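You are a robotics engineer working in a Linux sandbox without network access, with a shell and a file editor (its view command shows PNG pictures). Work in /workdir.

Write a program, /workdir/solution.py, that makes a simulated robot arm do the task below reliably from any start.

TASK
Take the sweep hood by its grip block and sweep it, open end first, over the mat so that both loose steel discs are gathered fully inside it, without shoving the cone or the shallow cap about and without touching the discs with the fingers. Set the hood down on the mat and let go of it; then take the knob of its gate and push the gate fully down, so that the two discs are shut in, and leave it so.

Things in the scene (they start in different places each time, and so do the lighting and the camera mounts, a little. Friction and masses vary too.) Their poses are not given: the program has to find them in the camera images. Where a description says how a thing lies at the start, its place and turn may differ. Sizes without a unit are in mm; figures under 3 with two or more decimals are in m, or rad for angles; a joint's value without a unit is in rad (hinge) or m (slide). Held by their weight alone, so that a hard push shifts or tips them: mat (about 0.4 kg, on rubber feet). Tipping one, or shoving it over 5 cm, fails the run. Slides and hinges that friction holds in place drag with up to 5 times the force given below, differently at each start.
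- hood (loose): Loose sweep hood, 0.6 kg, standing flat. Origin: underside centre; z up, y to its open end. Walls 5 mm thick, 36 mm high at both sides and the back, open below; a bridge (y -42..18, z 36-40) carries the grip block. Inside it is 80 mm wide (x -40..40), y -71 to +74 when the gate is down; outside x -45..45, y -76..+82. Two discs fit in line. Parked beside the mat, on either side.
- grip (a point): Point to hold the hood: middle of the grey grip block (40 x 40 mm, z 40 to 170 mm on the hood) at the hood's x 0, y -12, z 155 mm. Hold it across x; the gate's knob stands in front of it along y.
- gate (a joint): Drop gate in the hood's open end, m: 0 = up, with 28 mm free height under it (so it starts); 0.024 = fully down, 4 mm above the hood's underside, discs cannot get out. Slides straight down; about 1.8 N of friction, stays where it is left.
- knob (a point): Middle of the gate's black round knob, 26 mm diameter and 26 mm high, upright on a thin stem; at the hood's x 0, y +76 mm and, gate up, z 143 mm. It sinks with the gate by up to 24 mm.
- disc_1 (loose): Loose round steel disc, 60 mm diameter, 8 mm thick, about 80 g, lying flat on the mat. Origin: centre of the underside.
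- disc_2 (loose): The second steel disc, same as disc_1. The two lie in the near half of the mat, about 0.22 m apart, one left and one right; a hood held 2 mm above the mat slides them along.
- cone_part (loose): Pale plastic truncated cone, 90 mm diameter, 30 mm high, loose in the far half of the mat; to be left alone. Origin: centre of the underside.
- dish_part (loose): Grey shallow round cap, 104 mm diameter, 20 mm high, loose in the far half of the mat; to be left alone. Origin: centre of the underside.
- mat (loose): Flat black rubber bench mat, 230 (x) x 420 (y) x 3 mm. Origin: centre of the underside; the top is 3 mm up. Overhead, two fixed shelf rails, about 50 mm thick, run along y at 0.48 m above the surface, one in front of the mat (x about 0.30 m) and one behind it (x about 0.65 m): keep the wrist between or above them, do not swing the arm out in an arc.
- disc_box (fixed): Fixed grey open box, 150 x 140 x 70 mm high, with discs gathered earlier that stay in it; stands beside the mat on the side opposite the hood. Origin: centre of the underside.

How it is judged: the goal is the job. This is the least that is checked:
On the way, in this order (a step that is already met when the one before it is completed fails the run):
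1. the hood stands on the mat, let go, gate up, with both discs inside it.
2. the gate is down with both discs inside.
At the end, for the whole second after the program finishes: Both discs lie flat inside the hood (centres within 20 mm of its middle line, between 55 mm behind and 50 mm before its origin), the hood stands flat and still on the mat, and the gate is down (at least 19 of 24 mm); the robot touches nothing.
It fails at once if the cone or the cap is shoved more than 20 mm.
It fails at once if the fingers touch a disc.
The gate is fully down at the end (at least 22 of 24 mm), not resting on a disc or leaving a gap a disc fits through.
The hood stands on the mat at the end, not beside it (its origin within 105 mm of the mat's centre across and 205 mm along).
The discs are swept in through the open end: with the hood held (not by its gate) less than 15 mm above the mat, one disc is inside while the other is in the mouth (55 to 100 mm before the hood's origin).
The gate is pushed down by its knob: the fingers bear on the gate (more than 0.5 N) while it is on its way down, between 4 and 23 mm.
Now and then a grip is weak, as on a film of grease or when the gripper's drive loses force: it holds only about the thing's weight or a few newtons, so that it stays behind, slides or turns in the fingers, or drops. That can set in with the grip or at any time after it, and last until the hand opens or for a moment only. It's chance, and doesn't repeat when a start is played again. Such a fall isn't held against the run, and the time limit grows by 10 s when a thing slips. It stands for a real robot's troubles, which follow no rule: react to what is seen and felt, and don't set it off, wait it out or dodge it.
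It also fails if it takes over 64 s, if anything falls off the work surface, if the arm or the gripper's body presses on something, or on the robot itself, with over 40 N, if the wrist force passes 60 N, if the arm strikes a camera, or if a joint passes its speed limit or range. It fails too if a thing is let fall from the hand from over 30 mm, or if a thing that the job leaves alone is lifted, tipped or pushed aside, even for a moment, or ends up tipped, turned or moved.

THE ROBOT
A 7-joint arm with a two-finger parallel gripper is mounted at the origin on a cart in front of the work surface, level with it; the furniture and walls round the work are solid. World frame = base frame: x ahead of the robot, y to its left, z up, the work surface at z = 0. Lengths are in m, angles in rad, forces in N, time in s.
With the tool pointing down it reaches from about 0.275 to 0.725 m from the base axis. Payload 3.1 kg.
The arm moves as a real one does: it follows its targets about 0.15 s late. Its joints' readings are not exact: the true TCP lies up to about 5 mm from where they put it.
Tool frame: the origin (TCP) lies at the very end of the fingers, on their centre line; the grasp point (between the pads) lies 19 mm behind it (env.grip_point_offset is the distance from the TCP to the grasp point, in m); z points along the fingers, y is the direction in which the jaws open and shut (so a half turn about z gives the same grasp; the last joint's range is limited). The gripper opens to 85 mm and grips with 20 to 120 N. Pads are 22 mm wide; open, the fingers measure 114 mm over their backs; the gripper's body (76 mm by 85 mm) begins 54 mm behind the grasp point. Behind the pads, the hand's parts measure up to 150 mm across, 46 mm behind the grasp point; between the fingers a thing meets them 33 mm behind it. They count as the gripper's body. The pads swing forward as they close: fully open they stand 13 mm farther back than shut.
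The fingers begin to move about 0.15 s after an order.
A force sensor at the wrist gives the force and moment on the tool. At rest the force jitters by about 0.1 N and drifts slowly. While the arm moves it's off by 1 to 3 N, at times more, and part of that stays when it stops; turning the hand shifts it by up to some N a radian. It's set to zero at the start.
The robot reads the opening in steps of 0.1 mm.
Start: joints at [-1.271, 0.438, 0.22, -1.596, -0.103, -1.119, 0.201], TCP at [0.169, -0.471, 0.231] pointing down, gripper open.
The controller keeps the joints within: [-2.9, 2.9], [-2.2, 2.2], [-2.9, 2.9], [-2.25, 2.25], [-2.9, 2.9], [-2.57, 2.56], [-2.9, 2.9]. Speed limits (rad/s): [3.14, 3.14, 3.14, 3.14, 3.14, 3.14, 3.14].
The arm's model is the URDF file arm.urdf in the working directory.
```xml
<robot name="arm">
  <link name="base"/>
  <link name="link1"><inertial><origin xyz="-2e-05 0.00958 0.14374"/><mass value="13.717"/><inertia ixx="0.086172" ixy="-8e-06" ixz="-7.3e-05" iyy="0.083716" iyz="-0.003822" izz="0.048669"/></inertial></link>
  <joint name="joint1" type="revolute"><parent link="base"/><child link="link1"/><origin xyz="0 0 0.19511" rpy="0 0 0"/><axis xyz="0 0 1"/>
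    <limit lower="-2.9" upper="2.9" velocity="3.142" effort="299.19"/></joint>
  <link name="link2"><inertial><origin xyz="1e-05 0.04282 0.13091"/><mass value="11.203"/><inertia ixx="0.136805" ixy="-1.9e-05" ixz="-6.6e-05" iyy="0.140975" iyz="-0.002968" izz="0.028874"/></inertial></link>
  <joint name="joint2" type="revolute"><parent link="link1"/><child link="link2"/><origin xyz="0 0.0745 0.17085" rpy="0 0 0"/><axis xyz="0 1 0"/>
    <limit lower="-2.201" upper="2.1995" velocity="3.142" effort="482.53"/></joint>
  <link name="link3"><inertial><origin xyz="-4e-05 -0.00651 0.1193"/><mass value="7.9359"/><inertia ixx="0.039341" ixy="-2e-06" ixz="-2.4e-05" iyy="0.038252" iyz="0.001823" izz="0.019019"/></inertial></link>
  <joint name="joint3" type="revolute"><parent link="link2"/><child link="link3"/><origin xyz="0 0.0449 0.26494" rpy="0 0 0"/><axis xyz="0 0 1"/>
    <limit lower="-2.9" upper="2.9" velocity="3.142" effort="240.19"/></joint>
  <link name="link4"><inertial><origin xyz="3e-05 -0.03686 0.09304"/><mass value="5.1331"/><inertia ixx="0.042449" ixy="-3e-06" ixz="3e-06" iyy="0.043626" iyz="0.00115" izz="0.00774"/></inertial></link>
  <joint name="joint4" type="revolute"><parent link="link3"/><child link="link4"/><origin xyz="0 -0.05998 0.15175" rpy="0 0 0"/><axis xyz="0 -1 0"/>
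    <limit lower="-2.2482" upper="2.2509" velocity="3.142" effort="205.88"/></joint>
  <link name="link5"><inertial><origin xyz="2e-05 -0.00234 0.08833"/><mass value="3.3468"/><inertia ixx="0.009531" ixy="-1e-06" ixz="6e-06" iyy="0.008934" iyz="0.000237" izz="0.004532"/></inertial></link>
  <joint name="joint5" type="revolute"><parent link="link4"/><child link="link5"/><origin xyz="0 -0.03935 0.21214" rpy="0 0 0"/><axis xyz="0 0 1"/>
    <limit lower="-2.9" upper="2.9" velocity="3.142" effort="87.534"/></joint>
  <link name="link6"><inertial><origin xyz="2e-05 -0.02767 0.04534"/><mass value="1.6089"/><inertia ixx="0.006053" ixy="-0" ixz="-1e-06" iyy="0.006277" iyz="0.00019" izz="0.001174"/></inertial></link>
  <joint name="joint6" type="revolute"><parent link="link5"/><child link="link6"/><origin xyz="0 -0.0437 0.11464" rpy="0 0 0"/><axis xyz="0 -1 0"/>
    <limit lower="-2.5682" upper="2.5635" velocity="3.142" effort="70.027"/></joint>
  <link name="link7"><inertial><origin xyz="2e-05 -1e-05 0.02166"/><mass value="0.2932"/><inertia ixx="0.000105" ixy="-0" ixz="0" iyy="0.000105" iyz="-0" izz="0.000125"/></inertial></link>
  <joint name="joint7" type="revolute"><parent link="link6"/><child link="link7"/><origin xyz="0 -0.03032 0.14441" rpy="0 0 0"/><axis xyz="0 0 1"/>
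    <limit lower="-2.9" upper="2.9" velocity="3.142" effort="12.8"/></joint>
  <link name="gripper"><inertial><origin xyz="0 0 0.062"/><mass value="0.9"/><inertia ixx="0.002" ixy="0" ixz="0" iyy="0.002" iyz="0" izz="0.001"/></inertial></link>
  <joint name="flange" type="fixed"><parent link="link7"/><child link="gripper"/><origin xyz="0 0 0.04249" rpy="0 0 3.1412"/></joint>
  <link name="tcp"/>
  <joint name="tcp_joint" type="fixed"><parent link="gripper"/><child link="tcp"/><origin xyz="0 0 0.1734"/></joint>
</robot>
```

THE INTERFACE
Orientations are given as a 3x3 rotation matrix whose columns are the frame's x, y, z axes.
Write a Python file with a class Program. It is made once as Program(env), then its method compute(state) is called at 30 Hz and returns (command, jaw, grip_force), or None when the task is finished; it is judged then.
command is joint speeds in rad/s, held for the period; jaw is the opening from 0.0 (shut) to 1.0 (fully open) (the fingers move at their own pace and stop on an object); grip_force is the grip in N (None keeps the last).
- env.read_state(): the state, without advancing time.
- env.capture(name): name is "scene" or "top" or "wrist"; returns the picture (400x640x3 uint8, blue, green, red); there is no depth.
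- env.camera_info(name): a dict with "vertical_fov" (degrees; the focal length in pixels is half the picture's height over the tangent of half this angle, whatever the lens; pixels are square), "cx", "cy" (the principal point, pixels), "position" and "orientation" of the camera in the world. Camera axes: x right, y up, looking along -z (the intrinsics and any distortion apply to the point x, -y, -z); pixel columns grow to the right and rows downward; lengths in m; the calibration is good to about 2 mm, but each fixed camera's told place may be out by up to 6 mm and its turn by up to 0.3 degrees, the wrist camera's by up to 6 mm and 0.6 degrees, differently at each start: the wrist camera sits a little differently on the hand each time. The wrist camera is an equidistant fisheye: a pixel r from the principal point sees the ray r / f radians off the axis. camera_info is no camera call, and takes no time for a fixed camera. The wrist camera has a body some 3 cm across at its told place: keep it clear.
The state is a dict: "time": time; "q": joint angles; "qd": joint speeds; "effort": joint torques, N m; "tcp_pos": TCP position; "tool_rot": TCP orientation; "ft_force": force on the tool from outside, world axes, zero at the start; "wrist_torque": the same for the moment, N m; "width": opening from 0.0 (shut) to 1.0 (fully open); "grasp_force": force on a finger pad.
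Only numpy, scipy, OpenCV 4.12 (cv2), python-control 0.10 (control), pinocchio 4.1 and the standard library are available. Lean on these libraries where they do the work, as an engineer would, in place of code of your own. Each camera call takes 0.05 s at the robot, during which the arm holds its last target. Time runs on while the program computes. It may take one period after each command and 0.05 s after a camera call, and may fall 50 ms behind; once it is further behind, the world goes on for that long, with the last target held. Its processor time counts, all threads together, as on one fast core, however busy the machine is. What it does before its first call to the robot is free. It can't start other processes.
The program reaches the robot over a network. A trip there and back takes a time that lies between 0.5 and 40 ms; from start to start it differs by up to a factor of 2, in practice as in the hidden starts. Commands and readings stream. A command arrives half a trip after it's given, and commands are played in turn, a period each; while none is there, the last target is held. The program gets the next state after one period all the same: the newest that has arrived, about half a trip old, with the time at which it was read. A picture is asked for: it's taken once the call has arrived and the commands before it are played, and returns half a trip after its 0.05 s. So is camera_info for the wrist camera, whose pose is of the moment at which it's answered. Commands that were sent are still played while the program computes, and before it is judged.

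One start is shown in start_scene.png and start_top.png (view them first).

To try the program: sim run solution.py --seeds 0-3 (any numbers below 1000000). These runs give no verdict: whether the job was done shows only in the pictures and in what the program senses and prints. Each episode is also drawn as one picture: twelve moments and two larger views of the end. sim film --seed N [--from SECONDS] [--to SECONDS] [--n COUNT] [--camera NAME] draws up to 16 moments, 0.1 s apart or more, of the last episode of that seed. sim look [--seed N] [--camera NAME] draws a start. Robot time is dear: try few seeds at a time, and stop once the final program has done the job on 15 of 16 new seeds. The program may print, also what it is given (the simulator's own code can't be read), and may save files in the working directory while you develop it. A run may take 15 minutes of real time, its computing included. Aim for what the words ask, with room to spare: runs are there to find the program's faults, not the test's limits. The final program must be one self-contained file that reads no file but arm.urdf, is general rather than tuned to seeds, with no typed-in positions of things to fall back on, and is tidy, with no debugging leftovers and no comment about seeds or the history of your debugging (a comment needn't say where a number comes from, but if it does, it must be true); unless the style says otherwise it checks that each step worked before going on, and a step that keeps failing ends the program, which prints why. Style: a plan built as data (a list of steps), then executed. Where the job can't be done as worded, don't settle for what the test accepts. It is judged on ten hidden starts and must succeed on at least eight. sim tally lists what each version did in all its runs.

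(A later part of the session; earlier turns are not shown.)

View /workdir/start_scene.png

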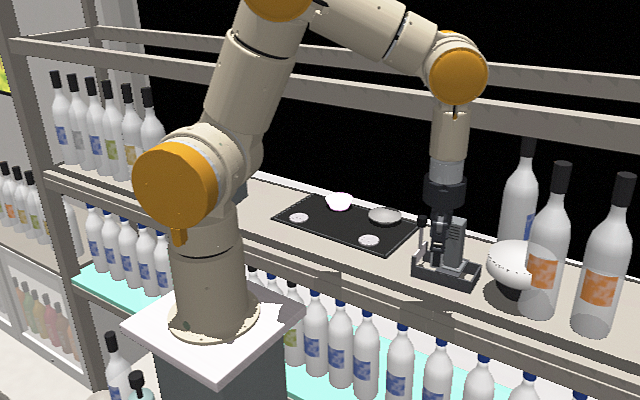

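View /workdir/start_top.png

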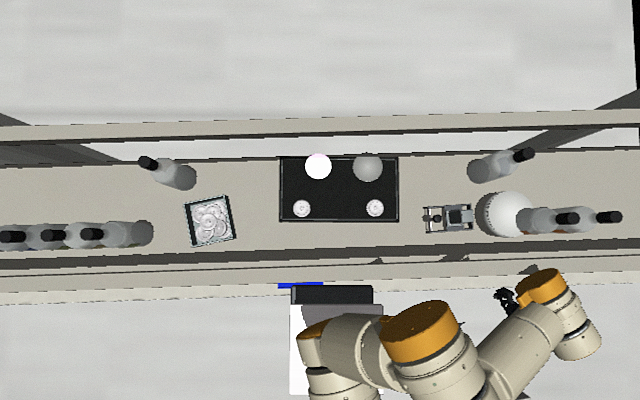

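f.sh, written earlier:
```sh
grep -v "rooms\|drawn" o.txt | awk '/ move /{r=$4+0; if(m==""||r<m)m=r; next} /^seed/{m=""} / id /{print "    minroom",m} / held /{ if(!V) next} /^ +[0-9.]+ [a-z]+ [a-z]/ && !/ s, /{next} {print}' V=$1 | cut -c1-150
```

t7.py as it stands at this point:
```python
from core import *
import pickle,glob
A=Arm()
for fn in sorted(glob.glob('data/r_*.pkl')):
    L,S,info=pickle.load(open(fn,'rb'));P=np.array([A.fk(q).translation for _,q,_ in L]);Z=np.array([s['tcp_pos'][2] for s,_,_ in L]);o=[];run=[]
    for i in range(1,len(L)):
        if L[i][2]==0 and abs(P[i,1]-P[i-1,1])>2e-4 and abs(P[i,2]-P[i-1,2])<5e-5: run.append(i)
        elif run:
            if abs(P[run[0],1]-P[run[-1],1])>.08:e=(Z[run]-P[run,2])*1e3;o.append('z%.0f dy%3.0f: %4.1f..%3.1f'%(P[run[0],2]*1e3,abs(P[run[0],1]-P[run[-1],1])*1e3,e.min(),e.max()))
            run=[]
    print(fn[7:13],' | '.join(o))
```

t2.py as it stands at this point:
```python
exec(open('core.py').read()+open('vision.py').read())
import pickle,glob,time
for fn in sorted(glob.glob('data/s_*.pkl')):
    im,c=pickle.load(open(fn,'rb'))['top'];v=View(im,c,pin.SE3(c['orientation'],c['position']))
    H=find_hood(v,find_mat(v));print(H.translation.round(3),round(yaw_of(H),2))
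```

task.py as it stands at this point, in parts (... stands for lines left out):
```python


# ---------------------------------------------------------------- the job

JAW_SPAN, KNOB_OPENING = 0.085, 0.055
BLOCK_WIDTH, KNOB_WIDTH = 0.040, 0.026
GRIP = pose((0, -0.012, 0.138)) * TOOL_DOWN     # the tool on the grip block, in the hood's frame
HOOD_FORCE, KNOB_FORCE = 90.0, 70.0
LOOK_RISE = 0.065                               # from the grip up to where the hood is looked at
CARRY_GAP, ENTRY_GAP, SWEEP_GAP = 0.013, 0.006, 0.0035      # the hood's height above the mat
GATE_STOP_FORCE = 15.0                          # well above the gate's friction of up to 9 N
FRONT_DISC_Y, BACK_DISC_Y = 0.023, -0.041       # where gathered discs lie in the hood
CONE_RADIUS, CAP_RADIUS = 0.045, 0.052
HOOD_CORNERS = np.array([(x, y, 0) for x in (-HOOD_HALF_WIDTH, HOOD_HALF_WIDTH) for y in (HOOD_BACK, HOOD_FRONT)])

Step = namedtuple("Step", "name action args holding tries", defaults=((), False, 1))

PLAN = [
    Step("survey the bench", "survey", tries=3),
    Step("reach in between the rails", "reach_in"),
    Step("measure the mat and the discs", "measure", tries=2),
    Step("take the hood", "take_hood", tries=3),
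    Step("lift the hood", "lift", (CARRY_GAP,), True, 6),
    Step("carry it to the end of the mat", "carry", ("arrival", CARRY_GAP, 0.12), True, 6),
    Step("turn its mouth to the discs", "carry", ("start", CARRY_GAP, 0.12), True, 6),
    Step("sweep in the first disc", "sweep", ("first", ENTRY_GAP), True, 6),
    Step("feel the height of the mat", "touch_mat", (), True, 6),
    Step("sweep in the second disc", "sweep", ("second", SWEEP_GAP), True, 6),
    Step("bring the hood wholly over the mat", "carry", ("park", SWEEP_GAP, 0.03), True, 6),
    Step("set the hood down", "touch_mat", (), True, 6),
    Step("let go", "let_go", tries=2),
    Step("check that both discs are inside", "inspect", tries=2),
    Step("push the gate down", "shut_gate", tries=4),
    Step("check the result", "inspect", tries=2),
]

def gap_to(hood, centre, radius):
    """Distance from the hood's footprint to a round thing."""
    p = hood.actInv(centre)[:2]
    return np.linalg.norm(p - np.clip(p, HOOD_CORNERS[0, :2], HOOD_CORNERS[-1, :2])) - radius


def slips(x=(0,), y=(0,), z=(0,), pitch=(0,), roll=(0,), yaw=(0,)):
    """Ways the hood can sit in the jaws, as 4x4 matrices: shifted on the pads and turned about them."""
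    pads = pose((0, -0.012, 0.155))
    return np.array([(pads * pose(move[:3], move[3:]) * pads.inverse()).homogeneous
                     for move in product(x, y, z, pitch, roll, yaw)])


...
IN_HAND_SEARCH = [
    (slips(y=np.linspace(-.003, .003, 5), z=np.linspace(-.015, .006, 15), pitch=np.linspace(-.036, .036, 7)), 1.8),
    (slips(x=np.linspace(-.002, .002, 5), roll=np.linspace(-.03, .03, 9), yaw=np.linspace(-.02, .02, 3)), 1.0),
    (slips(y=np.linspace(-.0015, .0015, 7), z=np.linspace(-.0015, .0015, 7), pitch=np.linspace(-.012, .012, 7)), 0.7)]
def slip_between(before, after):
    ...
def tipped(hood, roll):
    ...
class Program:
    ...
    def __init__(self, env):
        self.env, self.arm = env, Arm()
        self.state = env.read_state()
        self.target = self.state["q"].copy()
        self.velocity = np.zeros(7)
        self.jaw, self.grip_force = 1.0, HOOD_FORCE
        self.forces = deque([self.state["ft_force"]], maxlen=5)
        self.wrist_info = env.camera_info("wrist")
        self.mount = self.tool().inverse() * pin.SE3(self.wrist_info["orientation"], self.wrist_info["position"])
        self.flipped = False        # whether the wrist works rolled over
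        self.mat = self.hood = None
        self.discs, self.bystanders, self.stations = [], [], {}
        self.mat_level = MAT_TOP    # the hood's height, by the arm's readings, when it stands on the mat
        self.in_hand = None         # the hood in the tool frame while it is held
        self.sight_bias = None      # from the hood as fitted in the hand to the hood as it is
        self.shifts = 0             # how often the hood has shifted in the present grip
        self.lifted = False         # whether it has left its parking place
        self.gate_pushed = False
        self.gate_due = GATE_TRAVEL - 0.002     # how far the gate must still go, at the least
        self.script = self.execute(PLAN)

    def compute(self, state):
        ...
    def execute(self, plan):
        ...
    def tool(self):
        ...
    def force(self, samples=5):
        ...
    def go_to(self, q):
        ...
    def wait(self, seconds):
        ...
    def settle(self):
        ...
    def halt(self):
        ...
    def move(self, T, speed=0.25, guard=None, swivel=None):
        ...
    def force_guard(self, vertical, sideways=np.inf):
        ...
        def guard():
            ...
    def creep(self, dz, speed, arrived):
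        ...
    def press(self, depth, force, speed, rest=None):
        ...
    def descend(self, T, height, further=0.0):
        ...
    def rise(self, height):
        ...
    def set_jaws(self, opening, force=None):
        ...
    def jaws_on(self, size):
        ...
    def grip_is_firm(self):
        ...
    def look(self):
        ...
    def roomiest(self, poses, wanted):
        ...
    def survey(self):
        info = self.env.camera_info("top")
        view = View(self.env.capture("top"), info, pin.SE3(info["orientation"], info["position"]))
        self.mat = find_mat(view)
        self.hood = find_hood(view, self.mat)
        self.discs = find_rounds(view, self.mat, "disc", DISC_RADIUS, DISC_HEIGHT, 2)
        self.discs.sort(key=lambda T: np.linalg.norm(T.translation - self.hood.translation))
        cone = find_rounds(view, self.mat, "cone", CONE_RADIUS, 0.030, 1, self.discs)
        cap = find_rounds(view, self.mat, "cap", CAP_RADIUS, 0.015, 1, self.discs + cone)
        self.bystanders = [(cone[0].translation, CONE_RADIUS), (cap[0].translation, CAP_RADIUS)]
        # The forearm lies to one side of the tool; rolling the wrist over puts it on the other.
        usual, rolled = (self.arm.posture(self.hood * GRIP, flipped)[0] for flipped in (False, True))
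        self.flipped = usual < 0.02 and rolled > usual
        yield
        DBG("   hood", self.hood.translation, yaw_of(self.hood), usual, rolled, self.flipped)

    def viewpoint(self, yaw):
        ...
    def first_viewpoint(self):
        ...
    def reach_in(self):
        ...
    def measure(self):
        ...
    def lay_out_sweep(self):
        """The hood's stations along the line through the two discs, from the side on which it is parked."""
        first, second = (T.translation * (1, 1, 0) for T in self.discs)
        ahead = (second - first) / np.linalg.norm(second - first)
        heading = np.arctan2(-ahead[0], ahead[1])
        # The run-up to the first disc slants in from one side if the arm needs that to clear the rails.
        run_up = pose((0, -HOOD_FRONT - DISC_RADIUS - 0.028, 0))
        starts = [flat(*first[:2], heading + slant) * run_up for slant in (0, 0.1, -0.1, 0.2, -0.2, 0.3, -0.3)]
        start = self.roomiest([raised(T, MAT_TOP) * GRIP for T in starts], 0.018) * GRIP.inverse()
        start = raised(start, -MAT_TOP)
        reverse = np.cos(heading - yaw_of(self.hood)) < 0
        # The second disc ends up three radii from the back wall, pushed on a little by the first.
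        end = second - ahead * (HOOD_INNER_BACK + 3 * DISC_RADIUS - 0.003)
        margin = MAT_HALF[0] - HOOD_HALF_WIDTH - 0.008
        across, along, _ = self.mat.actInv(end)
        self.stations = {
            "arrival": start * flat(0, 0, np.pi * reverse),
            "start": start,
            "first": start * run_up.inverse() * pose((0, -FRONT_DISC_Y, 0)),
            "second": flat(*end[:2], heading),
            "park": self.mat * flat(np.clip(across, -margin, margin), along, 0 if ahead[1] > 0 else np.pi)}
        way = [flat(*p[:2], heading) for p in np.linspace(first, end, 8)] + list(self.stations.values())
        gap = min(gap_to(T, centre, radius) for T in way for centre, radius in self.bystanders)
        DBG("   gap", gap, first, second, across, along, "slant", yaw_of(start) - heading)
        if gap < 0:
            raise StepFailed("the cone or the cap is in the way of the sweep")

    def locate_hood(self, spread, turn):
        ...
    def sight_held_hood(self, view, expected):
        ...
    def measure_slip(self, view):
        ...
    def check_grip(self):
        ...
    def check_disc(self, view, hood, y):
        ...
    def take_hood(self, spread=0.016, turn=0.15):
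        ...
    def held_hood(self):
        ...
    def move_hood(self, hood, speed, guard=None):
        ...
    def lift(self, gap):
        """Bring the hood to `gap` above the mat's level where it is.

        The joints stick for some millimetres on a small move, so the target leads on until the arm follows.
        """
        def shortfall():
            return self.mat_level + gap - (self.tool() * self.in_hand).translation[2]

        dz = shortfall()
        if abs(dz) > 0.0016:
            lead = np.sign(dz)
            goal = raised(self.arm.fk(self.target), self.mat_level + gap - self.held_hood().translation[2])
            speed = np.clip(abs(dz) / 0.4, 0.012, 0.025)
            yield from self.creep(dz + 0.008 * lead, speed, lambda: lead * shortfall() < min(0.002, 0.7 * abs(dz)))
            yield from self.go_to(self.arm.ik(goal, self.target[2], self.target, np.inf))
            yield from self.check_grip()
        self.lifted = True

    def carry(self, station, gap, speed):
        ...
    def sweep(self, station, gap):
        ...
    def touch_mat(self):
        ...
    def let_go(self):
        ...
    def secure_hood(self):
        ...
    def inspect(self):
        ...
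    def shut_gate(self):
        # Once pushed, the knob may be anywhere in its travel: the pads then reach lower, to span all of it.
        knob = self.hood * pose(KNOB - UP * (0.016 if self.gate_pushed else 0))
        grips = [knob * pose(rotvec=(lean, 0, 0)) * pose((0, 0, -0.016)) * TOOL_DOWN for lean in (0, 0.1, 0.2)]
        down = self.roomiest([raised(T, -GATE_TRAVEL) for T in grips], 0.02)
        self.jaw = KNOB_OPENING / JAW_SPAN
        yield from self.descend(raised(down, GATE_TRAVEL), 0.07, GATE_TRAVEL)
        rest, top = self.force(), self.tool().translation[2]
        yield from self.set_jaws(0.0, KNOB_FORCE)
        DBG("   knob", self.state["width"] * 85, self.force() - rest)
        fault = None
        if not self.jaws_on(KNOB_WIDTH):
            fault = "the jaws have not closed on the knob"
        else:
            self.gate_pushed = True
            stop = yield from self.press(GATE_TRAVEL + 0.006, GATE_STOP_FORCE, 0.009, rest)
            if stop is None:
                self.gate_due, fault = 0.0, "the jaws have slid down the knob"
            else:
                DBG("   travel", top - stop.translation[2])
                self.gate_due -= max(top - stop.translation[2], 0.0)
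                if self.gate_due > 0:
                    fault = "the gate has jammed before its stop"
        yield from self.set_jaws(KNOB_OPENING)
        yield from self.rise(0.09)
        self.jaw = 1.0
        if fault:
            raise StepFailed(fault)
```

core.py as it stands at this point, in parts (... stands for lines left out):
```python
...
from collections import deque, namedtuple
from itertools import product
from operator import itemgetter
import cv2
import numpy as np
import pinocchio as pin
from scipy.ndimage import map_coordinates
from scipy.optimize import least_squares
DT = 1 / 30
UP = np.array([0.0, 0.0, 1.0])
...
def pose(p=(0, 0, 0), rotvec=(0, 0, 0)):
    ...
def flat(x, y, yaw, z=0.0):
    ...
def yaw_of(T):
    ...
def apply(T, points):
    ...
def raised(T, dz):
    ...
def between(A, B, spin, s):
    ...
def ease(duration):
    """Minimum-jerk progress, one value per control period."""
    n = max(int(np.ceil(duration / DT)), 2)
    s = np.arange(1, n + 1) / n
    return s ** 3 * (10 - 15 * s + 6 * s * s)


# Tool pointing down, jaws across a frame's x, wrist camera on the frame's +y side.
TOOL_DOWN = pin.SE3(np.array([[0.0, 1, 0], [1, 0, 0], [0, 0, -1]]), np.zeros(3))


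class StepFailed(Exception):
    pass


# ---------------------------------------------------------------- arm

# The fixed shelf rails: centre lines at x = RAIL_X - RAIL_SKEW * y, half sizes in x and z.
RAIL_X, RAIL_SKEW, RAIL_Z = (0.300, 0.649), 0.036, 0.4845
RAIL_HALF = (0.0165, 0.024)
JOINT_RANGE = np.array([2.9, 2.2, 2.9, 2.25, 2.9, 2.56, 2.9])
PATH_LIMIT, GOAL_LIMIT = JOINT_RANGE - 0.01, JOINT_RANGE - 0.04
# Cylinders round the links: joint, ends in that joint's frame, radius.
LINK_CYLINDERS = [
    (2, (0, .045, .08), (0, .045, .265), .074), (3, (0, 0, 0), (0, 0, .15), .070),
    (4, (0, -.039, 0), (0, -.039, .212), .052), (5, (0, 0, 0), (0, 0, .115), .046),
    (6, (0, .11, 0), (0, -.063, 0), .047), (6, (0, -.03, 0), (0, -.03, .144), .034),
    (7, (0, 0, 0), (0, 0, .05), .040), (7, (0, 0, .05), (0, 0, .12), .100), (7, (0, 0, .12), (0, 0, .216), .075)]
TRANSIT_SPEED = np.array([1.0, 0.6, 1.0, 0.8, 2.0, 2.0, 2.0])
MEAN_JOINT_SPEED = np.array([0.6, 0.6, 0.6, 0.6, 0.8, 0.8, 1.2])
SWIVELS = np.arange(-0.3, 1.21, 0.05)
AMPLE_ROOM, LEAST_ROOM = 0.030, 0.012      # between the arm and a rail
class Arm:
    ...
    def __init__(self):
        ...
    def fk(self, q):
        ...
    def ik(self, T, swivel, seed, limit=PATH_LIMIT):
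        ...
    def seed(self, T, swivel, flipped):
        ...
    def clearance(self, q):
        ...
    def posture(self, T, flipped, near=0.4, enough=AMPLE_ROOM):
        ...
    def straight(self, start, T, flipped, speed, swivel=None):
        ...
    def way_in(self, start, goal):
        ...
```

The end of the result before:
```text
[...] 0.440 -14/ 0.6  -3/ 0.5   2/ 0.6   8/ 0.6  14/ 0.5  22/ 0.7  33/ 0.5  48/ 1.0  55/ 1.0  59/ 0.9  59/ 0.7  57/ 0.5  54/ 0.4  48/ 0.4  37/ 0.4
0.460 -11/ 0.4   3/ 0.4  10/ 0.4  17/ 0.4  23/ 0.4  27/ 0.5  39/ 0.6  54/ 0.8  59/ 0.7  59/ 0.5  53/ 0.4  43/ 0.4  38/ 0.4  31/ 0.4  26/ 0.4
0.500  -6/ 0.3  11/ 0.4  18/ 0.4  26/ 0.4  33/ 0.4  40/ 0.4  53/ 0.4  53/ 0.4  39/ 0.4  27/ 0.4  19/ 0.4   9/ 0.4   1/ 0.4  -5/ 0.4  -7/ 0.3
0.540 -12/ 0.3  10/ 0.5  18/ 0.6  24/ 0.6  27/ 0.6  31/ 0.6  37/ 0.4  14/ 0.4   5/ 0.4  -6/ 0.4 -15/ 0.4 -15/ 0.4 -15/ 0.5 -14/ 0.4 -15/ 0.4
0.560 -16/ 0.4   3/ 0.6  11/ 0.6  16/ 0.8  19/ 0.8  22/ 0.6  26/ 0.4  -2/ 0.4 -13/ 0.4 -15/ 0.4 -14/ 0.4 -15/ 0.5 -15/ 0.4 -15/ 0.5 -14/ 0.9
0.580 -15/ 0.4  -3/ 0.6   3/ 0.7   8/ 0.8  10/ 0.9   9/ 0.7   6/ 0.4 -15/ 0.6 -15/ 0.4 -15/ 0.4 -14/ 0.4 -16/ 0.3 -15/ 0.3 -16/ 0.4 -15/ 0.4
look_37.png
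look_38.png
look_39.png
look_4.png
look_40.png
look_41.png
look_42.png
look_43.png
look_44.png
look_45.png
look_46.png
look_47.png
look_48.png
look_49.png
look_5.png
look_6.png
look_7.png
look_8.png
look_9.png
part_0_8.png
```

```bash
cd /workdir && cat > t9.py <<'E'
exec(open('core.py').read()+open('vision.py').read()+open('task.py').read())
import time
np.set_printoptions(precision=3,suppress=True,linewidth=220)
A=Arm()
def per(q):
    sk=A.skin;o=[]
    for s in sk: A.skin=[s];o.append(round(A.clearance(q)*1000))
    A.skin=sk;return o
for x,y in((.405,0),(.40,-.06),(.396,-.12),(.40,-.12)):
    t=time.time();r,q=A.posture(flat(x,y,np.pi,.005)*GRIP,1,.9);t=time.time()-t;print(x,y,q,per(q),t)
    pin.forwardKinematics(A.model,A.data,q)
    for j in (4,5,6):print('   ',j,A.data.oMi[j].translation,A.data.oMi[j].rotation[:,2])
for sw in np.arange(0,1.3,.1):
    T=flat(.396,-.12,np.pi,.005)*GRIP;q=A.ik(T,sw,A.seed(T,sw,1))
    if q is not None: print(q,per(q))
E
python3 t9.py; ls -t pics | grep 207
```

```text
0.405 0 [-0.925  0.411  1.05  -2.112  2.672  0.872 -1.168] [72, 99, 29, 28, 33, 55, 113, 152, 222] 0.00495147705078125
    4 [ 0.2   -0.117  0.727] [ 0.705  0.3   -0.643]
    5 [ 0.353 -0.09   0.577] [ 0.705  0.3   -0.643]
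    6 [ 0.417 -0.016  0.503] [ 0.  0. -1.]
0.4 -0.06 [-1.104  0.416  1.1   -2.123  2.655  0.881 -1.287] [72, 104, 28, 16, 28, 48, 110, 152, 222] 0.004342079162597656
    4 [ 0.18  -0.153  0.725] [ 0.741  0.215 -0.636]
    5 [ 0.336 -0.144  0.576] [ 0.741  0.215 -0.636]
    6 [ 0.408 -0.077  0.503] [ 0.  0. -1.]
0.396 -0.12 [-1.186  0.415  1.    -2.09   2.682  0.872 -1.49 ] [74, 108, 30, 6, 27, 42, 108, 152, 222] 0.004127025604248047
    4 [ 0.161 -0.166  0.727] [ 0.763  0.062 -0.643]
    5 [ 0.315 -0.189  0.577] [ 0.763  0.062 -0.643]
    6 [ 0.398 -0.138  0.503] [ 0. -0. -1.]
0.4 -0.12 [-1.284  0.476  1.2   -2.088  2.588  0.948 -1.35 ] [74, 105, 20, 8, 27, 46, 109, 152, 222] 0.004280805587768555
    4 [ 0.162 -0.203  0.711] [ 0.792  0.178 -0.584]
    5 [ 0.325 -0.201  0.57 ] [ 0.792  0.178 -0.584]
    6 [ 0.407 -0.138  0.503] [ 0.  0. -1.]
[-0.865  0.384  0.5   -2.032  2.884  0.785 -1.783] [75, 104, 45, -5, -4, 42, 108, 152, 222]
[-0.934  0.383  0.6   -2.046  2.843  0.797 -1.727] [75, 105, 43, -1, 3, 42, 108, 152, 222]
[-1.001  0.384  0.7   -2.06   2.802  0.811 -1.67 ] [74, 106, 41, 1, 10, 42, 108, 152, 222]
[-1.066  0.39   0.8   -2.072  2.762  0.828 -1.612] [74, 107, 38, 0, 18, 42, 108, 152, 222]
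[-1.128  0.4    0.9   -2.082  2.723  0.848 -1.552] [74, 108, 35, 1, 26, 42, 108, 152, 222]
[-1.186  0.415  1.    -2.09   2.682  0.872 -1.49 ] [74, 108, 30, 6, 27, 42, 108, 152, 222]
[-1.241  0.436  1.1   -2.097  2.64   0.901 -1.425] [75, 108, 26, 3, 25, 42, 108, 152, 222]
[-1.292  0.465  1.2   -2.101  2.596  0.937 -1.357] [75, 107, 21, 4, 24, 42, 108, 152, 222]
film_57_207.png
film_56_207.png
```

```bash
cd /workdir && cat > t10.py <<'E'
exec(open('core.py').read())
import glob,pickle
A=Arm();sk=A.skin
for f in sorted(glob.glob('data/r_*.pkl')):
    L,_,_=pickle.load(open(f,'rb'));o=[]
    for s in sk:
        A.skin=[s];c=[A.clearance(st['q']) for st,_,_ in L[::4]];i=np.argmin(c);o.append('%3.0f(%.2f)'%(c[i]*1000,L[4*i][0]['tcp_pos'][0]))
    print(f[7:13],*o[:7],'fl',L[300][0]['q'][5]>0)
E
python3 t10.py; sim film --seed 207 --from 26 --to 28 --n 2 --camera scene
```

```text
2a25c0  39(0.40)  47(0.40)  16(0.40)  18(0.40)  16(0.40)  37(0.40)  54(0.40) fl False
32c93e  13(0.40)  16(0.40)  12(0.40)  18(0.40)  14(0.40)  35(0.40)  51(0.40) fl False
361052  35(0.49)  43(0.49)  19(0.49)  40(0.49)  10(0.50)  75(0.41)  81(0.41) fl True
3831a3  36(0.49)  43(0.44)  19(0.49)  40(0.48)  31(0.47)  97(0.43)  93(0.17) fl True
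4fa947  23(0.54)  27(0.54)  21(0.49)  29(0.49)  32(0.17)  71(0.54)  79(0.54) fl False
5c8fef  20(0.49)  24(0.49)  22(0.49)  30(0.49)  32(0.17)  97(0.17)  93(0.17) fl False
749adf  38(0.49)  46(0.45)  19(0.49)  43(0.49)  29(0.47)  97(0.17)  93(0.17) fl True
86ff3d  34(0.49)  41(0.49)  25(0.49)  40(0.48)  30(0.45)  97(0.17)  93(0.17) fl True
943dfa  47(0.44)  31(0.44)  36(0.49)  43(0.48)  22(0.49)  97(0.17)  93(0.17) fl True
a0654f  47(0.46)  57(0.46)  23(0.39)  13(0.39)  12(0.39)  29(0.39)  48(0.39) fl False
a4f224  11(0.57)  14(0.57)  12(0.57)  32(0.46)  21(0.57)  36(0.58)  51(0.58) fl False
a5a0ff  52(0.48)  64(0.48)  19(0.48)  31(0.48)  32(0.17)  78(0.51)  87(0.50) fl False
abadf0  30(0.49)  36(0.49)  14(0.40)  15(0.40)  13(0.40)  30(0.39)  49(0.40) fl False
b0775c  57(0.40)  51(0.40)  34(0.41)  28(0.40)  32(0.40)  52(0.40)  68(0.40) fl True
b199a7  22(0.51)  26(0.51)  18(0.51)  27(0.45)  32(0.17)  87(0.45)  93(0.17) fl False
c8882d  45(0.49)  49(0.49)  24(0.46)  27(0.46)  29(0.46)  63(0.53)  75(0.52) fl False
dded3d  41(0.47)  33(0.44)  18(0.47)  39(0.47)  32(0.46)  97(0.17)  93(0.17) fl True
f66568  30(0.48)  35(0.48)  23(0.48)  40(0.48)  24(0.49)  97(0.43)  93(0.17) fl True
picture: /workdir/pics/part_1_207.png
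```

```bash
cd /workdir && cat > t9.py <<'E'
exec(open('core.py').read()+open('vision.py').read()+open('task.py').read())
np.set_printoptions(precision=2,suppress=True,linewidth=220)
A=Arm()
def per(q):
    sk=A.skin;o=[]
    for s in sk: A.skin=[s];o.append(round(A.clearance(q)*1000))
    A.skin=sk;return o[:7]
for x,y,fl in((.372,-.365,0),(.371,-.394,0),(.396,-.12,1)):
  print(x,y)
  for sw in np.arange(-1.6,1.7,.2):
    T=flat(x,y+.012,0,0)*GRIP;q=A.ik(T,sw,A.seed(T,sw,fl),np.inf)
    if q is not None: print(q,per(q))
E
python3 t9.py; sim look --seed 310 --camera top
```

```text
0.372 -0.365
[-0.37  1.53 -1.6  -1.15  1.54 -1.62 -3.09] [9, 12, 58, 68, 9, 9, 107]
[-0.33  1.42 -1.4  -1.14  1.36 -1.48 -3.03] [-8, -15, 40, 61, 6, 9, 107]
[-0.32  1.3  -1.2  -1.16  1.16 -1.36 -2.95] [-10, -16, 36, 54, 3, 9, 107]
[-0.32  1.18 -1.   -1.19  0.96 -1.24 -2.86] [-7, -15, 34, 46, -1, 9, 107]
[-0.34  1.06 -0.8  -1.24  0.76 -1.15 -2.75] [-10, -13, 30, 38, -5, 9, 107]
[-0.39  0.94 -0.6  -1.3   0.55 -1.07 -2.63] [-11, -16, 25, 31, -8, 9, 107]
[-0.46  0.84 -0.4  -1.37  0.35 -1.   -2.5 ] [-2, -4, 19, 25, -10, 9, 107]
[-0.55  0.74 -0.2  -1.46  0.16 -0.96 -2.37] [13, 17, 16, 18, -12, 9, 107]
[-0.67  0.66 -0.   -1.55 -0.   -0.93 -2.24] [30, 37, 17, 11, -13, 9, 107]
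[-0.8   0.6   0.2  -1.64 -0.14 -0.91 -2.12] [44, 55, 19, 4, -14, 9, 107]
[-0.95  0.56  0.4  -1.73 -0.26 -0.91 -2.01] [54, 70, 20, -1, -13, 9, 107]
[-1.09  0.53  0.6  -1.82 -0.37 -0.91 -1.9 ] [62, 84, 22, -4, -12, 9, 107]
[-1.24  0.51  0.8  -1.9  -0.45 -0.93 -1.79] [70, 96, 27, -11, -10, 8, 107]
[-1.38  0.51  1.   -1.97 -0.53 -0.95 -1.69] [79, 108, 34, -14, -9, 9, 107]
[-1.52  0.54  1.2  -2.03 -0.61 -0.99 -1.58] [88, 120, 42, -15, -6, 8, 107]
[-1.64  0.59  1.4  -2.08 -0.68 -1.06 -1.47] [97, 133, 46, -15, -12, 8, 107]
[-1.74  0.69  1.6  -2.12 -0.76 -1.17 -1.35] [106, 147, 44, -16, -16, 8, 107]
0.371 -0.394
[-0.44  1.53 -1.6  -1.07  1.55 -1.62 -3.08] [9, 12, 54, 65, 6, 7, 107]
[-0.4   1.42 -1.4  -1.07  1.36 -1.49 -3.02] [-8, -15, 37, 59, 4, 7, 107]
[-0.38  1.31 -1.2  -1.08  1.16 -1.38 -2.95] [-9, -16, 31, 52, 1, 7, 107]
[-0.38  1.2  -1.   -1.11  0.96 -1.27 -2.87] [-14, -11, 31, 44, -3, 7, 107]
[-0.4   1.09 -0.8  -1.16  0.76 -1.18 -2.76] [-12, -12, 27, 36, -6, 7, 107]
[-0.45  0.98 -0.6  -1.22  0.55 -1.1  -2.65] [-15, -14, 22, 29, -10, 7, 107]
[-0.51  0.87 -0.4  -1.3   0.35 -1.04 -2.53] [-8, -10, 16, 23, -12, 7, 107]
[-0.6   0.78 -0.2  -1.38  0.17 -1.   -2.41] [4, 8, 13, 16, -14, 7, 107]
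[-0.72  0.7  -0.   -1.47 -0.   -0.97 -2.29] [23, 28, 12, 9, -15, 7, 107]
[-0.84  0.64  0.2  -1.56 -0.15 -0.95 -2.17] [38, 47, 14, 4, -16, 7, 107]
[-0.98  0.59  0.4  -1.66 -0.27 -0.95 -2.05] [50, 63, 15, -2, -15, 6, 107]
[-1.13  0.56  0.6  -1.74 -0.38 -0.95 -1.94] [60, 78, 16, -6, -14, 7, 107]
[-1.27  0.55  0.8  -1.82 -0.47 -0.97 -1.84] [69, 92, 21, -11, -13, 6, 107]
[-1.41  0.56  1.   -1.9  -0.56 -1.   -1.73] [80, 105, 29, -16, -11, 6, 107]
[-1.54  0.59  1.2  -1.96 -0.64 -1.05 -1.62] [90, 119, 37, -13, -9, 6, 107]
[-1.66  0.65  1.4  -2.01 -0.72 -1.12 -1.51] [99, 133, 45, -16, -10, 6, 107]
[-1.76  0.75  1.6  -2.05 -0.8  -1.25 -1.4 ] [109, 148, 44, -16, -16, 7, 107]
0.396 -0.12
[ 0.24  1.49 -1.6  -1.94  4.63  1.57 -0.14] [47, -4, -16, -15, -14, 41, 112]
[ 0.27  1.28 -1.4  -1.92  4.49  1.32 -0.02] [50, -15, -16, -16, -14, 41, 112]
[ 0.25  1.07 -1.2  -1.9   4.31  1.1   0.11] [48, -15, -4, -16, -15, 41, 112]
[ 0.18  0.89 -1.   -1.9   4.09  0.93  0.27] [49, 12, 17, -13, -16, 41, 112]
[ 0.06  0.74 -0.8  -1.89  3.87  0.82  0.44] [53, 45, 30, -15, -14, 41, 112]
[-0.07  0.64 -0.6  -1.89  3.65  0.76  0.61] [60, 63, 38, -16, -15, 41, 112]
[-0.22  0.56 -0.4  -1.91  3.45  0.74  0.77] [69, 74, 43, -16, -16, 41, 112]
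[-0.37  0.5  -0.2  -1.92  3.28  0.73  0.92] [74, 82, 45, -16, -14, 41, 112]
[-0.52  0.46 -0.   -1.95  3.14  0.74  1.05] [75, 89, 46, -15, -15, 41, 112]
[-0.67  0.42  0.2  -1.98  3.02  0.75  1.17] [75, 94, 45, -10, -14, 41, 112]
[-0.82  0.41  0.4  -2.01  2.92  0.77  1.29] [73, 98, 43, -10, -12, 41, 112]
[-0.96  0.4   0.6  -2.04  2.83  0.79  1.4 ] [73, 102, 39, -3, 0, 41, 112]
[-1.09  0.41  0.8  -2.06  2.74  0.83  1.52] [73, 104, 34, -4, 16, 41, 112]
[-1.21  0.44  1.   -2.08  2.66  0.87  1.64] [73, 106, 26, 0, 27, 41, 112]
[-1.31  0.49  1.2  -2.09  2.57  0.94  1.78] [75, 104, 15, 3, 23, 41, 112]
[-1.39  0.58  1.4  -2.09  2.47  1.05  1.92] [78, 101, 2, 0, 20, 41, 112]
[-1.45  0.72  1.6  -2.09  2.36  1.21  2.07] [80, 93, -12, -7, 18, 41, 112]
picture: /workdir/pics/look_50.png
```

```bash
cd /workdir && python3 - <<'E'
exec(open('core.py').read()+open('vision.py').read())
import pickle,glob
np.set_printoptions(precision=3,suppress=True,linewidth=220)
ref=pickle.load(open('data/s_2a25c0.pkl','rb'))['top'];ri=[x for x in ref if isinstance(x,dict)][0]
for f in sorted(glob.glob('data/s_*.pkl')):
    d=pickle.load(open(f,'rb'))['top'];info=[x for x in d if isinstance(x,dict)][0];im=[x for x in d if not isinstance(x,dict)][0];o=[]
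    for i in (info,ri):
        v=View(im,i,pin.SE3(i['orientation'],i['position']));m=find_mat(v);h=find_hood(v,m);o+=[m.translation[:2],h.translation[:2]]
    print(info['position'],*o)
E
```

```text
[0.386 0.046 1.518] [0.546 0.009] [ 0.406 -0.333] [0.546 0.009] [ 0.406 -0.333]
[0.383 0.057 1.519] [0.546 0.003] [ 0.401 -0.407] [0.532 0.009] [ 0.392 -0.405]
[0.408 0.062 1.518] [0.544 0.003] [0.413 0.394] [0.525 0.021] [0.384 0.409]
[0.408 0.055 1.545] [ 0.555 -0.012] [0.443 0.348] [0.564 0.   ] [0.447 0.35 ]
[0.382 0.068 1.54 ] [0.556 0.009] [ 0.541 -0.318] [0.538 0.033] [ 0.541 -0.292]
[0.408 0.072 1.518] [0.549 0.009] [0.448 0.444] [0.561 0.045] [0.452 0.48 ]
[0.406 0.063 1.521] [0.54  0.018] [0.444 0.402] [0.562 0.033] [0.455 0.416]
[0.387 0.054 1.551] [0.544 0.015] [0.435 0.43 ] [0.541 0.027] [0.444 0.439]
[0.383 0.062 1.548] [0.546 0.006] [ 0.396 -0.301] [0.543 0.021] [ 0.4   -0.284]
[0.393 0.056 1.55 ] [ 0.549 -0.003] [0.517 0.385] [0.549 0.009] [0.508 0.385]
[0.38  0.057 1.545] [ 0.556 -0.003] [ 0.402 -0.356] [ 0.546 -0.009] [ 0.391 -0.355]
[0.391 0.043 1.549] [ 0.546 -0.006] [ 0.521 -0.365] [0.553 0.015] [ 0.512 -0.337]
[0.384 0.06  1.519] [0.534 0.   ] [ 0.392 -0.344] [0.517 0.006] [ 0.371 -0.334]
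[0.407 0.048 1.528] [0.552 0.009] [0.527 0.375] [0.565 0.012] [0.531 0.376]
[0.406 0.074 1.526] [ 0.549 -0.003] [0.441 0.401] [ 0.535 -0.006] [0.429 0.395]
[0.395 0.058 1.552] [ 0.549 -0.003] [0.439 0.346] [0.552 0.03 ] [0.436 0.368]
```

```bash
cd /workdir && python3 - <<'E'
import pickle,cv2,numpy as np,glob
o=[]
for h in ('2a25c0','b199a7','943dfa','c8882d'):
    L,S,_=pickle.load(open(f'data/r_{h}.pkl','rb'))
    im=S[-1][0];b=(255*(im/110).clip(0,1)**.7).astype(np.uint8)[0:130,220:350];o.append(cv2.resize(b,None,fx=3.5,fy=3.5,interpolation=cv2.INTER_CUBIC))
cv2.imwrite('m.png',np.hstack(o))
E
```

View /workdir/m.png

View /workdir/pics/part_1_207.png

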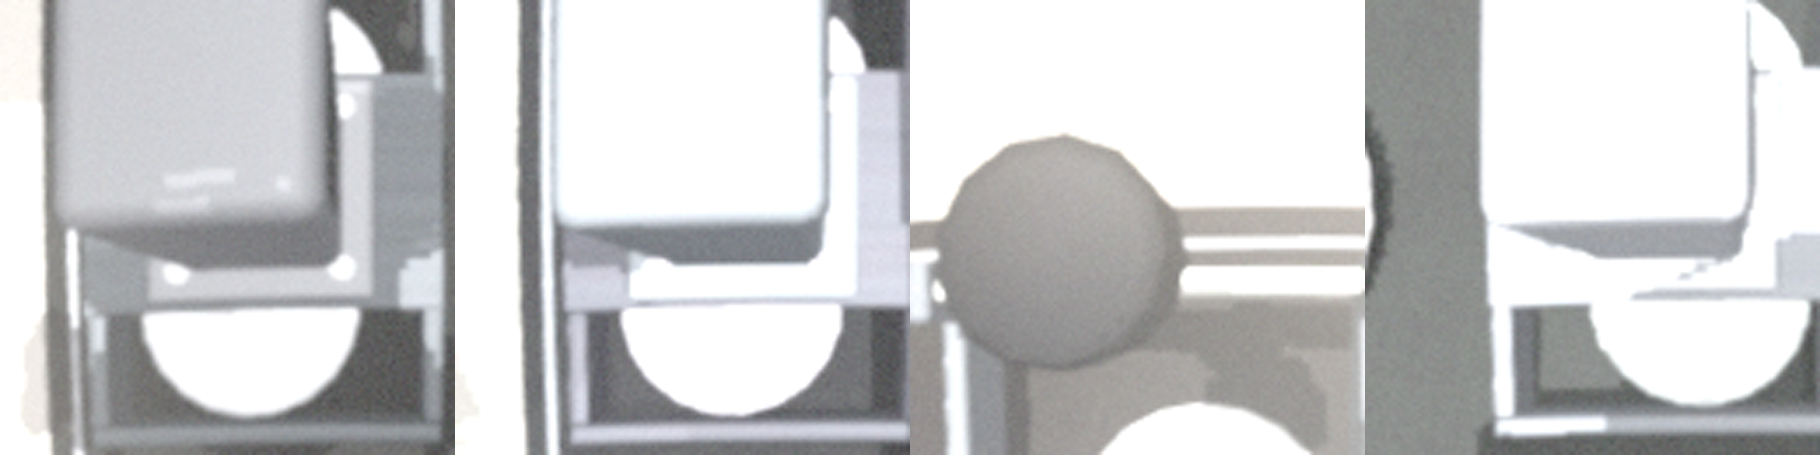

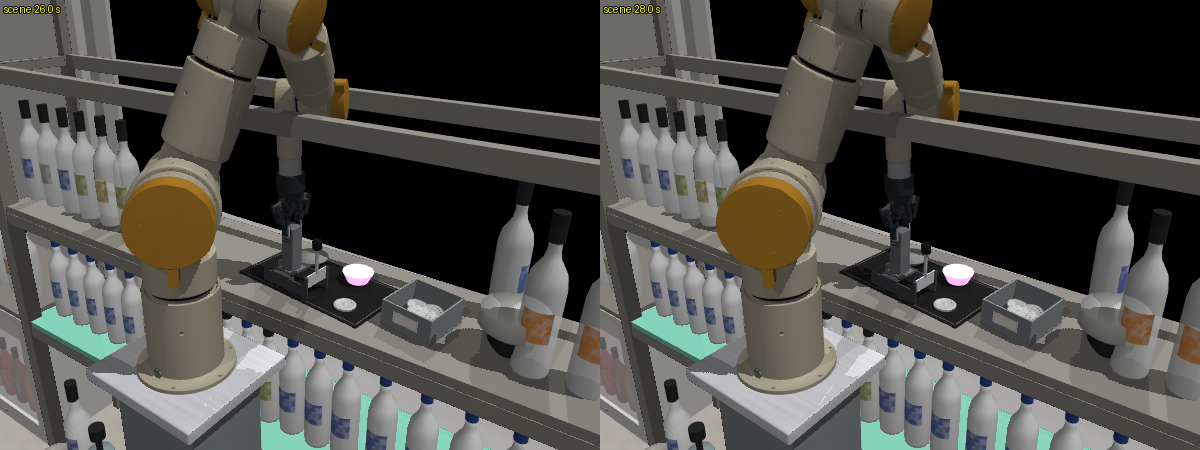

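```bash
cd /workdir && cp task.py task_v12.py && cp core.py core_v12.py && python3 - <<'E'
import re
s=open('task.py').read()
def rep(a,b):
    global s
    assert s.count(a)==1,(s.count(a),a)
    s=s.replace(a,b)
rep('''JAW_SPAN, KNOB_OPENING = 0.085, 0.055
''','''JAW_SPAN, KNOB_OPENING, LOOSE_OPENING = 0.085, 0.055, 0.046
''')
rep('''HOOD_FORCE, KNOB_FORCE''','''PADS = np.array([0.0, -0.012, 0.155])           # the middle of the pads there
GRIP_ROLLS = (0, 0.025, -0.025, 0.05, -0.05)    # sideways leans that the block allows
KNOB_LEANS = ((0, 0), (0, 0.1), (0, 0.2), (0.7, 0.12), (-0.7, 0.12), (0.7, 0.22), (-0.7, 0.22))    # (turn, lean)
HOOD_FORCE, KNOB_FORCE''')
rep("0.013, 0.006, 0.0035 ","0.013, 0.008, 0.0035 ")
rep('''    Step("feel the height of the mat", "touch_mat", (), True, 6),
''','''    Step("level the hood on the mat", "reseat", (("second", "park"),), True, 6),
''')
rep('''    Step("take the hood", "take_hood", tries=3),''','''    Step("take the hood", "first_grip", (("arrival", "start", "first"),), tries=3),''')
rep('''def slips(''','''def about_pads(shift=(0, 0, 0), rotvec=(0, 0, 0)):
    return pose(PADS) * pose(shift, rotvec) * pose(-PADS)


def slips(''')
rep('''    pads = pose((0, -0.012, 0.155))
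    return np.array([(pads * pose(move[:3], move[3:]) * pads.inverse()).homogeneous
                     for move in product(x, y, z, pitch, roll, yaw)])''','''    return np.array([about_pads(move[:3], move[3:]).homogeneous for move in product(x, y, z, pitch, roll, yaw)])''')
s=re.sub(r'def tipped\(.*?\n\n\nclass','''def standing_in_hand(tool, seen):
    """The pose in the tool frame of a hood that is gripped where it stands, given how the picture shows it.

    It stands level and centred between the jaws; only a roll too large for an error of the fit is believed.
    """
    level = tool.rotation.T @ flat(0, 0, yaw_of(tool * GRIP.inverse())).rotation
    roll = pin.log3(level.T @ seen.rotation)[1]
    rotation = level @ pin.exp3(np.array([0, roll - np.clip(roll, -0.015, 0.015), 0]))
    return pin.SE3(rotation, apply(seen, PADS) * (1, 0, 1) - rotation @ PADS)


class''',s,flags=re.S)
rep('''        self.mat_level = MAT_TOP  ''','''        self.route = ()             # the stations that the present grip has to reach
        self.mat_level = MAT_TOP  ''')
rep('''        self.lifted = False         # whether it has left its parking place
''','')
rep('''        self.lifted = True
''','')
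s=re.sub(r'    def roomiest\(.*?\n\n    # -','''    def room(self, poses, flipped):
        """The least room to the rails over some tool poses."""
        return min(self.arm.posture(T, flipped)[0] for T in poses)

    def roomiest(self, grips, frames, wanted):
        """The first grip that leaves `wanted` room to the rails in all the frames, or else the one that leaves most."""
        rooms = []
        for grip in grips:
            rooms.append(self.room([frame * grip for frame in frames], self.flipped))
            if rooms[-1] >= wanted:
                break
        DBG("   rooms", np.round(rooms, 3))
        return grips[np.argmax(rooms)]

    # -''',s,flags=re.S)
rep('''        # The forearm lies to one side of the tool; rolling the wrist over puts it on the other.
        usual, rolled = (self.arm.posture(self.hood * GRIP, flipped)[0] for flipped in (False, True))
        self.flipped = usual < 0.02 and rolled > usual
        yield
        DBG("   hood", self.hood.translation, yaw_of(self.hood), usual, rolled, self.flipped)
''','''        self.choose_wrist()
        yield

    def choose_wrist(self):
        """The forearm lies to one side of the tool; roll the wrist over if there is more room on the other."""
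        poses = [self.hood * GRIP] + [flat(*T.translation[:2], 0, MAT_TOP) * GRIP for T in self.discs]
        usual, rolled = self.room(poses, False), self.room(poses, True)
        self.flipped = usual < 0.02 and rolled > usual
        DBG("   hood", self.hood.translation, yaw_of(self.hood), "mat", self.mat.translation, usual, rolled, self.flipped)
''')
rep('''        starts = [flat(*first[:2], heading + slant) * run_up for slant in (0, 0.1, -0.1, 0.2, -0.2, 0.3, -0.3)]
        start = self.roomiest([raised(T, MAT_TOP) * GRIP for T in starts], 0.018) * GRIP.inverse()
        start = raised(start, -MAT_TOP)
''','''        approaches = [flat(0, 0, slant) * run_up * GRIP for slant in (0, 0.1, -0.1, 0.2, -0.2, 0.3, -0.3)]
        approach = self.roomiest(approaches, [flat(*first[:2], heading, MAT_TOP)], 0.018)
        start = flat(*first[:2], heading) * approach * GRIP.inverse()
''')
s=re.sub(r'    def take_hood\(.*?\n\n    def held_hood','''    def choose_grip(self, hood):
        """The tool on the block, in the hood's frame: leaning sideways if the arm needs that to clear the rails."""
        frames = [hood] + [raised(self.stations[name], MAT_TOP) for name in self.route]
        return self.roomiest([about_pads(rotvec=(0, roll, 0)) * GRIP for roll in GRIP_ROLLS], frames, LEAST_ROOM)

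    def close_on_block(self, expected, stands_on=None):
        """Grip the block and find the hood in the hand.

        If it is known to stand flat on a surface of height `stands_on`, that calibrates its pose and the mat's level.
        """
        yield from self.set_jaws(0.0, HOOD_FORCE)
        view = self.look()
        seen = self.sight_held_hood(view, expected)
        if seen is None or not self.jaws_on(BLOCK_WIDTH):
            raise StepFailed("the jaws have not closed on the grip block")
        if stands_on is not None:
            in_hand = standing_in_hand(view.tool, seen)
            self.sight_bias = seen.inverse() * in_hand
            DBG("   bias", self.sight_bias.translation * 1000, pin.log3(self.sight_bias.rotation), "level", self.mat_level, (view.tool * in_hand).translation[2] + MAT_TOP - stands_on, pin.log3((view.tool * in_hand).rotation @ flat(0, 0, -yaw_of(view.tool * in_hand)).rotation))
            self.mat_level = apply(view.tool * in_hand, HOOD_CORNERS)[:, 2].min() + MAT_TOP - stands_on
        self.in_hand, self.shifts = seen * self.sight_bias, 0

    def take_hood(self, spread, turn, stands_on=None):
        if self.jaw < 1:
            yield from self.let_go()
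        yield from self.locate_hood(spread, turn)
        grip = self.choose_grip(self.hood)
        yield from self.descend(self.hood * grip, 0.05)
        yield from self.close_on_block(grip.inverse(), stands_on)

    def first_grip(self, route):
        self.route = route
        yield from self.take_hood(0.016, 0.15, stands_on=0.0)

    def reseat(self, route):
        """Stand the hood on the mat and loosen the jaws, so that it lies level however it hung in them."""
        self.route = route
        yield from self.touch_mat()
        yield from self.set_jaws(LOOSE_OPENING)
        self.release()
        grip = self.choose_grip(self.hood)
        hood = pose(apply(self.arm.fk(self.target) * GRIP.inverse(), PADS), (0, 0, yaw_of(self.hood))) * pose(-PADS)
        if np.linalg.norm(pin.log3((hood * grip).actInv(self.arm.fk(self.target)).rotation)) > 0.012:
            yield from self.move(hood * grip)
            yield from self.settle()
        yield from self.close_on_block(self.tool().actInv(self.hood), stands_on=MAT_TOP)

    def held_hood''',s,flags=re.S)
s=re.sub(r'    def let_go\(.*?        yield from self.set_jaws\(JAW_SPAN\)','''    def release(self):
        """Note that the hood, if it was held, now stands by itself."""
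        if self.in_hand is not None:
            hood = self.tool() * self.in_hand
            on_mat = (np.abs(self.mat.actInv(hood.translation)[:2]) < MAT_HALF).all()
            self.hood = flat(*hood.translation[:2], yaw_of(hood), self.mat_level - (0 if on_mat else MAT_TOP))
        self.in_hand = None

    def let_go(self):
        self.release()
        yield from self.set_jaws(JAW_SPAN)''',s,flags=re.S)
rep('''        grips = [knob * pose(rotvec=(lean, 0, 0)) * pose((0, 0, -0.016)) * TOOL_DOWN for lean in (0, 0.1, 0.2)]
        down = self.roomiest([raised(T, -GATE_TRAVEL) for T in grips], 0.02)
        self.jaw = KNOB_OPENING / JAW_SPAN
        yield from self.descend(raised(down, GATE_TRAVEL), 0.07, GATE_TRAVEL)
''','''        grip = self.roomiest(KNOB_GRIPS, [raised(knob, -GATE_TRAVEL)], 0.02)
        self.jaw = KNOB_OPENING / JAW_SPAN
        yield from self.descend(knob * grip, 0.07, GATE_TRAVEL)
''')
rep('''KNOB_LEANS = ((0, 0), (0, 0.1), (0, 0.2), (0.7, 0.12), (-0.7, 0.12), (0.7, 0.22), (-0.7, 0.22))    # (turn, lean)
''','''KNOB_GRIPS = [flat(0, 0, turn) * pose(rotvec=(lean, 0, 0)) * pose((0, 0, -0.016)) * TOOL_DOWN     # in the knob's frame
              for turn, lean in ((0, 0), (0, .1), (0, .2), (.7, .12), (-.7, .12), (.7, .22), (-.7, .22))]
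''')
open('task.py','w').write(s)
s=open('core.py').read()
rep("(5, (0, 0, 0), (0, 0, .115), .046)","(5, (0, 0, 0), (0, 0, .115), .052)")
open('core.py','w').write(s)
E
cat > mc.py <<'E'
exec(open('core.py').read()+open('vision.py').read()+open('task.py').read())
import sys
def DBG(*a):pass
np.set_printoptions(precision=3,suppress=True,linewidth=200)
rng=np.random.default_rng(int(sys.argv[1]));U=rng.uniform;A=Arm();res=[];near=int(sys.argv[2])
q0=np.array([-1.2706,  0.4453,  0.2206, -1.6017, -0.1017, -1.1194,  0.2013])
for it in range(150):
    p=Program.__new__(Program);p.arm=A;side=rng.choice([-1,1])
    p.hood=flat(U(.39,.56),U(.30,.45),U(-.38,.38)) if side>0 else flat(U(.388,.57),-U(.29,.41),U(-.38,.38))
    p.mat=flat(U(.455,.52),U(-.05,.05),U(-.09,.09)) if near else flat(U(.53,.557),U(-.015,.02),U(-.06,.06));p.bystanders=[(np.array([1.,0,0]),.05)]
    p.discs=[p.mat*pose((U(-.08,-.045),s*U(.095,.13),.003)) for s in (side,-side)]
    p.choose_wrist()
    p.lay_out_sweep();rooms={};name='in'
    try:
        P=A.way_in(q0,A.posture(p.first_viewpoint(),p.flipped)[1]);rooms['in']=min(map(A.clearance,P[::2]));q=P[-1]
        def mv(n,T,sw=None):
            global q,name
            name=n;P=A.straight(q,T,p.flipped,.2,sw);q=P[-1];rooms[n]=min(map(A.clearance,P[::3]))
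        def vert(n,dz):
            global q,name
            name=n;q=A.ik(raised(A.fk(q),dz),q[2],q,PATH_LIMIT)
            if q is None: raise StepFailed('ik')
            rooms[n]=A.clearance(q)
        mv('v',p.viewpoint(0));mv('look',p.look_pose(p.hood) if hasattr(p,'look_pose') else raised(p.hood*GRIP,LOOK_RISE))
        p.route=('arrival','start','first');G=p.choose_grip(p.hood);g=p.hood*G
        sw=A.posture(g,p.flipped,q[2])[1][2];mv('hov',raised(g,.05),sw);mv('grip',g,sw);vert('lift',.017)
        S=lambda n,z:raised(p.stations[n],z)*G
        mv('arr',S('arrival',.015));mv('start',S('start',.015));vert('low',-.006);mv('first',S('first',.01));vert('t',-.008)
        p.route=('second','park');G0=G;G=p.choose_grip(raised(p.stations['first'],.003))
        if not G.isApprox(G0):mv('reseat',S('first',.003))
        vert('u',.004)
        mv('second',S('second',.006));mv('park',S('park',.006));vert('sd',-.005);mv('rise',raised(A.fk(q),.05),q[2])
        H=raised(p.stations['park'],.003);mv('l2',p.look_pose(H) if hasattr(p,'look_pose') else raised(H*GRIP,LOOK_RISE));mv('l3',raised(H*pose((0,-.11,0))*GRIP,LOOK_RISE))
        for low in (0,.016):
            k=H*pose(KNOB-UP*low);d=raised(k,-.024)*p.roomiest(KNOB_GRIPS,[raised(k,-.024)],.02);sw=A.posture(d,p.flipped,q[2])[1][2]
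            mv('kh',raised(d,.094),sw);mv('k',raised(d,.024),sw);vert('push%d'%(low>0),-.024);mv('kr',raised(A.fk(q),.09),q[2])
            mv('l4',p.look_pose(H) if hasattr(p,'look_pose') else raised(H*GRIP,LOOK_RISE))
        n=min(rooms,key=rooms.get);r=rooms[n]
    except StepFailed as e: n,r=name+' '+str(e),-1
    res.append(r)
    if r<.006: print(n,round(r*1000),p.flipped,p.hood.translation[:2],round(yaw_of(p.hood),2),p.stations['start'].translation[:2],p.stations['park'].translation[:2])
print(np.percentile(res,[0,5,25,50]))
E
python3 mc.py 1 0 > a.txt & python3 mc.py 2 1 > b.txt; wait; cat a.txt b.txt
```

```text
grip the way leads into a rail -1000 False [ 0.564 -0.409] -0.35 [ 0.51  -0.243] [0.493 0.114]
grip 4 False [ 0.56  -0.391] 0.05 [ 0.477 -0.24 ] [0.491 0.125]
[-1.     0.012  0.017  0.021]
grip the way leads into a rail -1000 True [ 0.442 -0.291] 0.25 [ 0.468 -0.282] [0.392 0.043]
l3 the pose is out of reach -1000 True [0.423 0.382] -0.16 [0.397 0.188] [ 0.407 -0.149]
first the way leads into a rail -1000 False [0.544 0.341] 0.16 [0.417 0.21 ] [ 0.413 -0.141]
t 3 False [0.542 0.337] -0.02 [0.438 0.228] [ 0.418 -0.12 ]
t 3 False [0.515 0.393] 0.14 [0.433 0.234] [ 0.408 -0.092]
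l3 the pose is out of reach -1000 True [ 0.511 -0.358] 0.26 [ 0.479 -0.227] [0.399 0.102]
t 3 False [0.542 0.326] 0.32 [0.451 0.263] [ 0.422 -0.109]
grip 5 True [ 0.548 -0.303] 0.11 [ 0.452 -0.209] [0.42  0.114]
t 2 False [0.441 0.39 ] 0.02 [0.453 0.226] [ 0.405 -0.102]
l3 the pose is out of reach -1000 True [ 0.471 -0.315] 0.22 [ 0.471 -0.199] [0.397 0.135]
arr 2 False [0.472 0.448] 0.31 [0.423 0.203] [ 0.423 -0.138]
grip the way leads into a rail -1000 False [ 0.565 -0.393] 0.23 [ 0.418 -0.212] [0.413 0.163]
push1 0 True [0.428 0.325] -0.09 [0.431 0.234] [ 0.406 -0.126]
grip the way leads into a rail -1000 False [ 0.558 -0.408] 0.37 [ 0.402 -0.253] [0.407 0.107]
grip 6 False [0.463 0.404] 0.01 [0.451 0.213] [ 0.402 -0.111]
arr the way leads into a rail -1000 False [0.531 0.354] -0.36 [0.354 0.255] [ 0.433 -0.111]
l3 the pose is out of reach -1000 True [0.491 0.418] 0.14 [0.392 0.21 ] [ 0.406 -0.137]
first 1 False [0.554 0.318] -0.04 [0.418 0.237] [ 0.442 -0.086]
sd 3 False [ 0.41  -0.316] 0.04 [ 0.416 -0.226] [0.395 0.127]
first 1 False [0.557 0.389] 0.31 [0.432 0.262] [ 0.412 -0.056]
t 4 False [0.523 0.326] 0.19 [0.445 0.218] [ 0.39  -0.126]
arr the way leads into a rail -1000 False [0.481 0.402] 0.03 [0.424 0.19 ] [ 0.406 -0.128]
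t 3 False [0.52  0.332] 0.06 [0.438 0.24 ] [ 0.432 -0.086]
[-1.    -1.     0.009  0.013]
```

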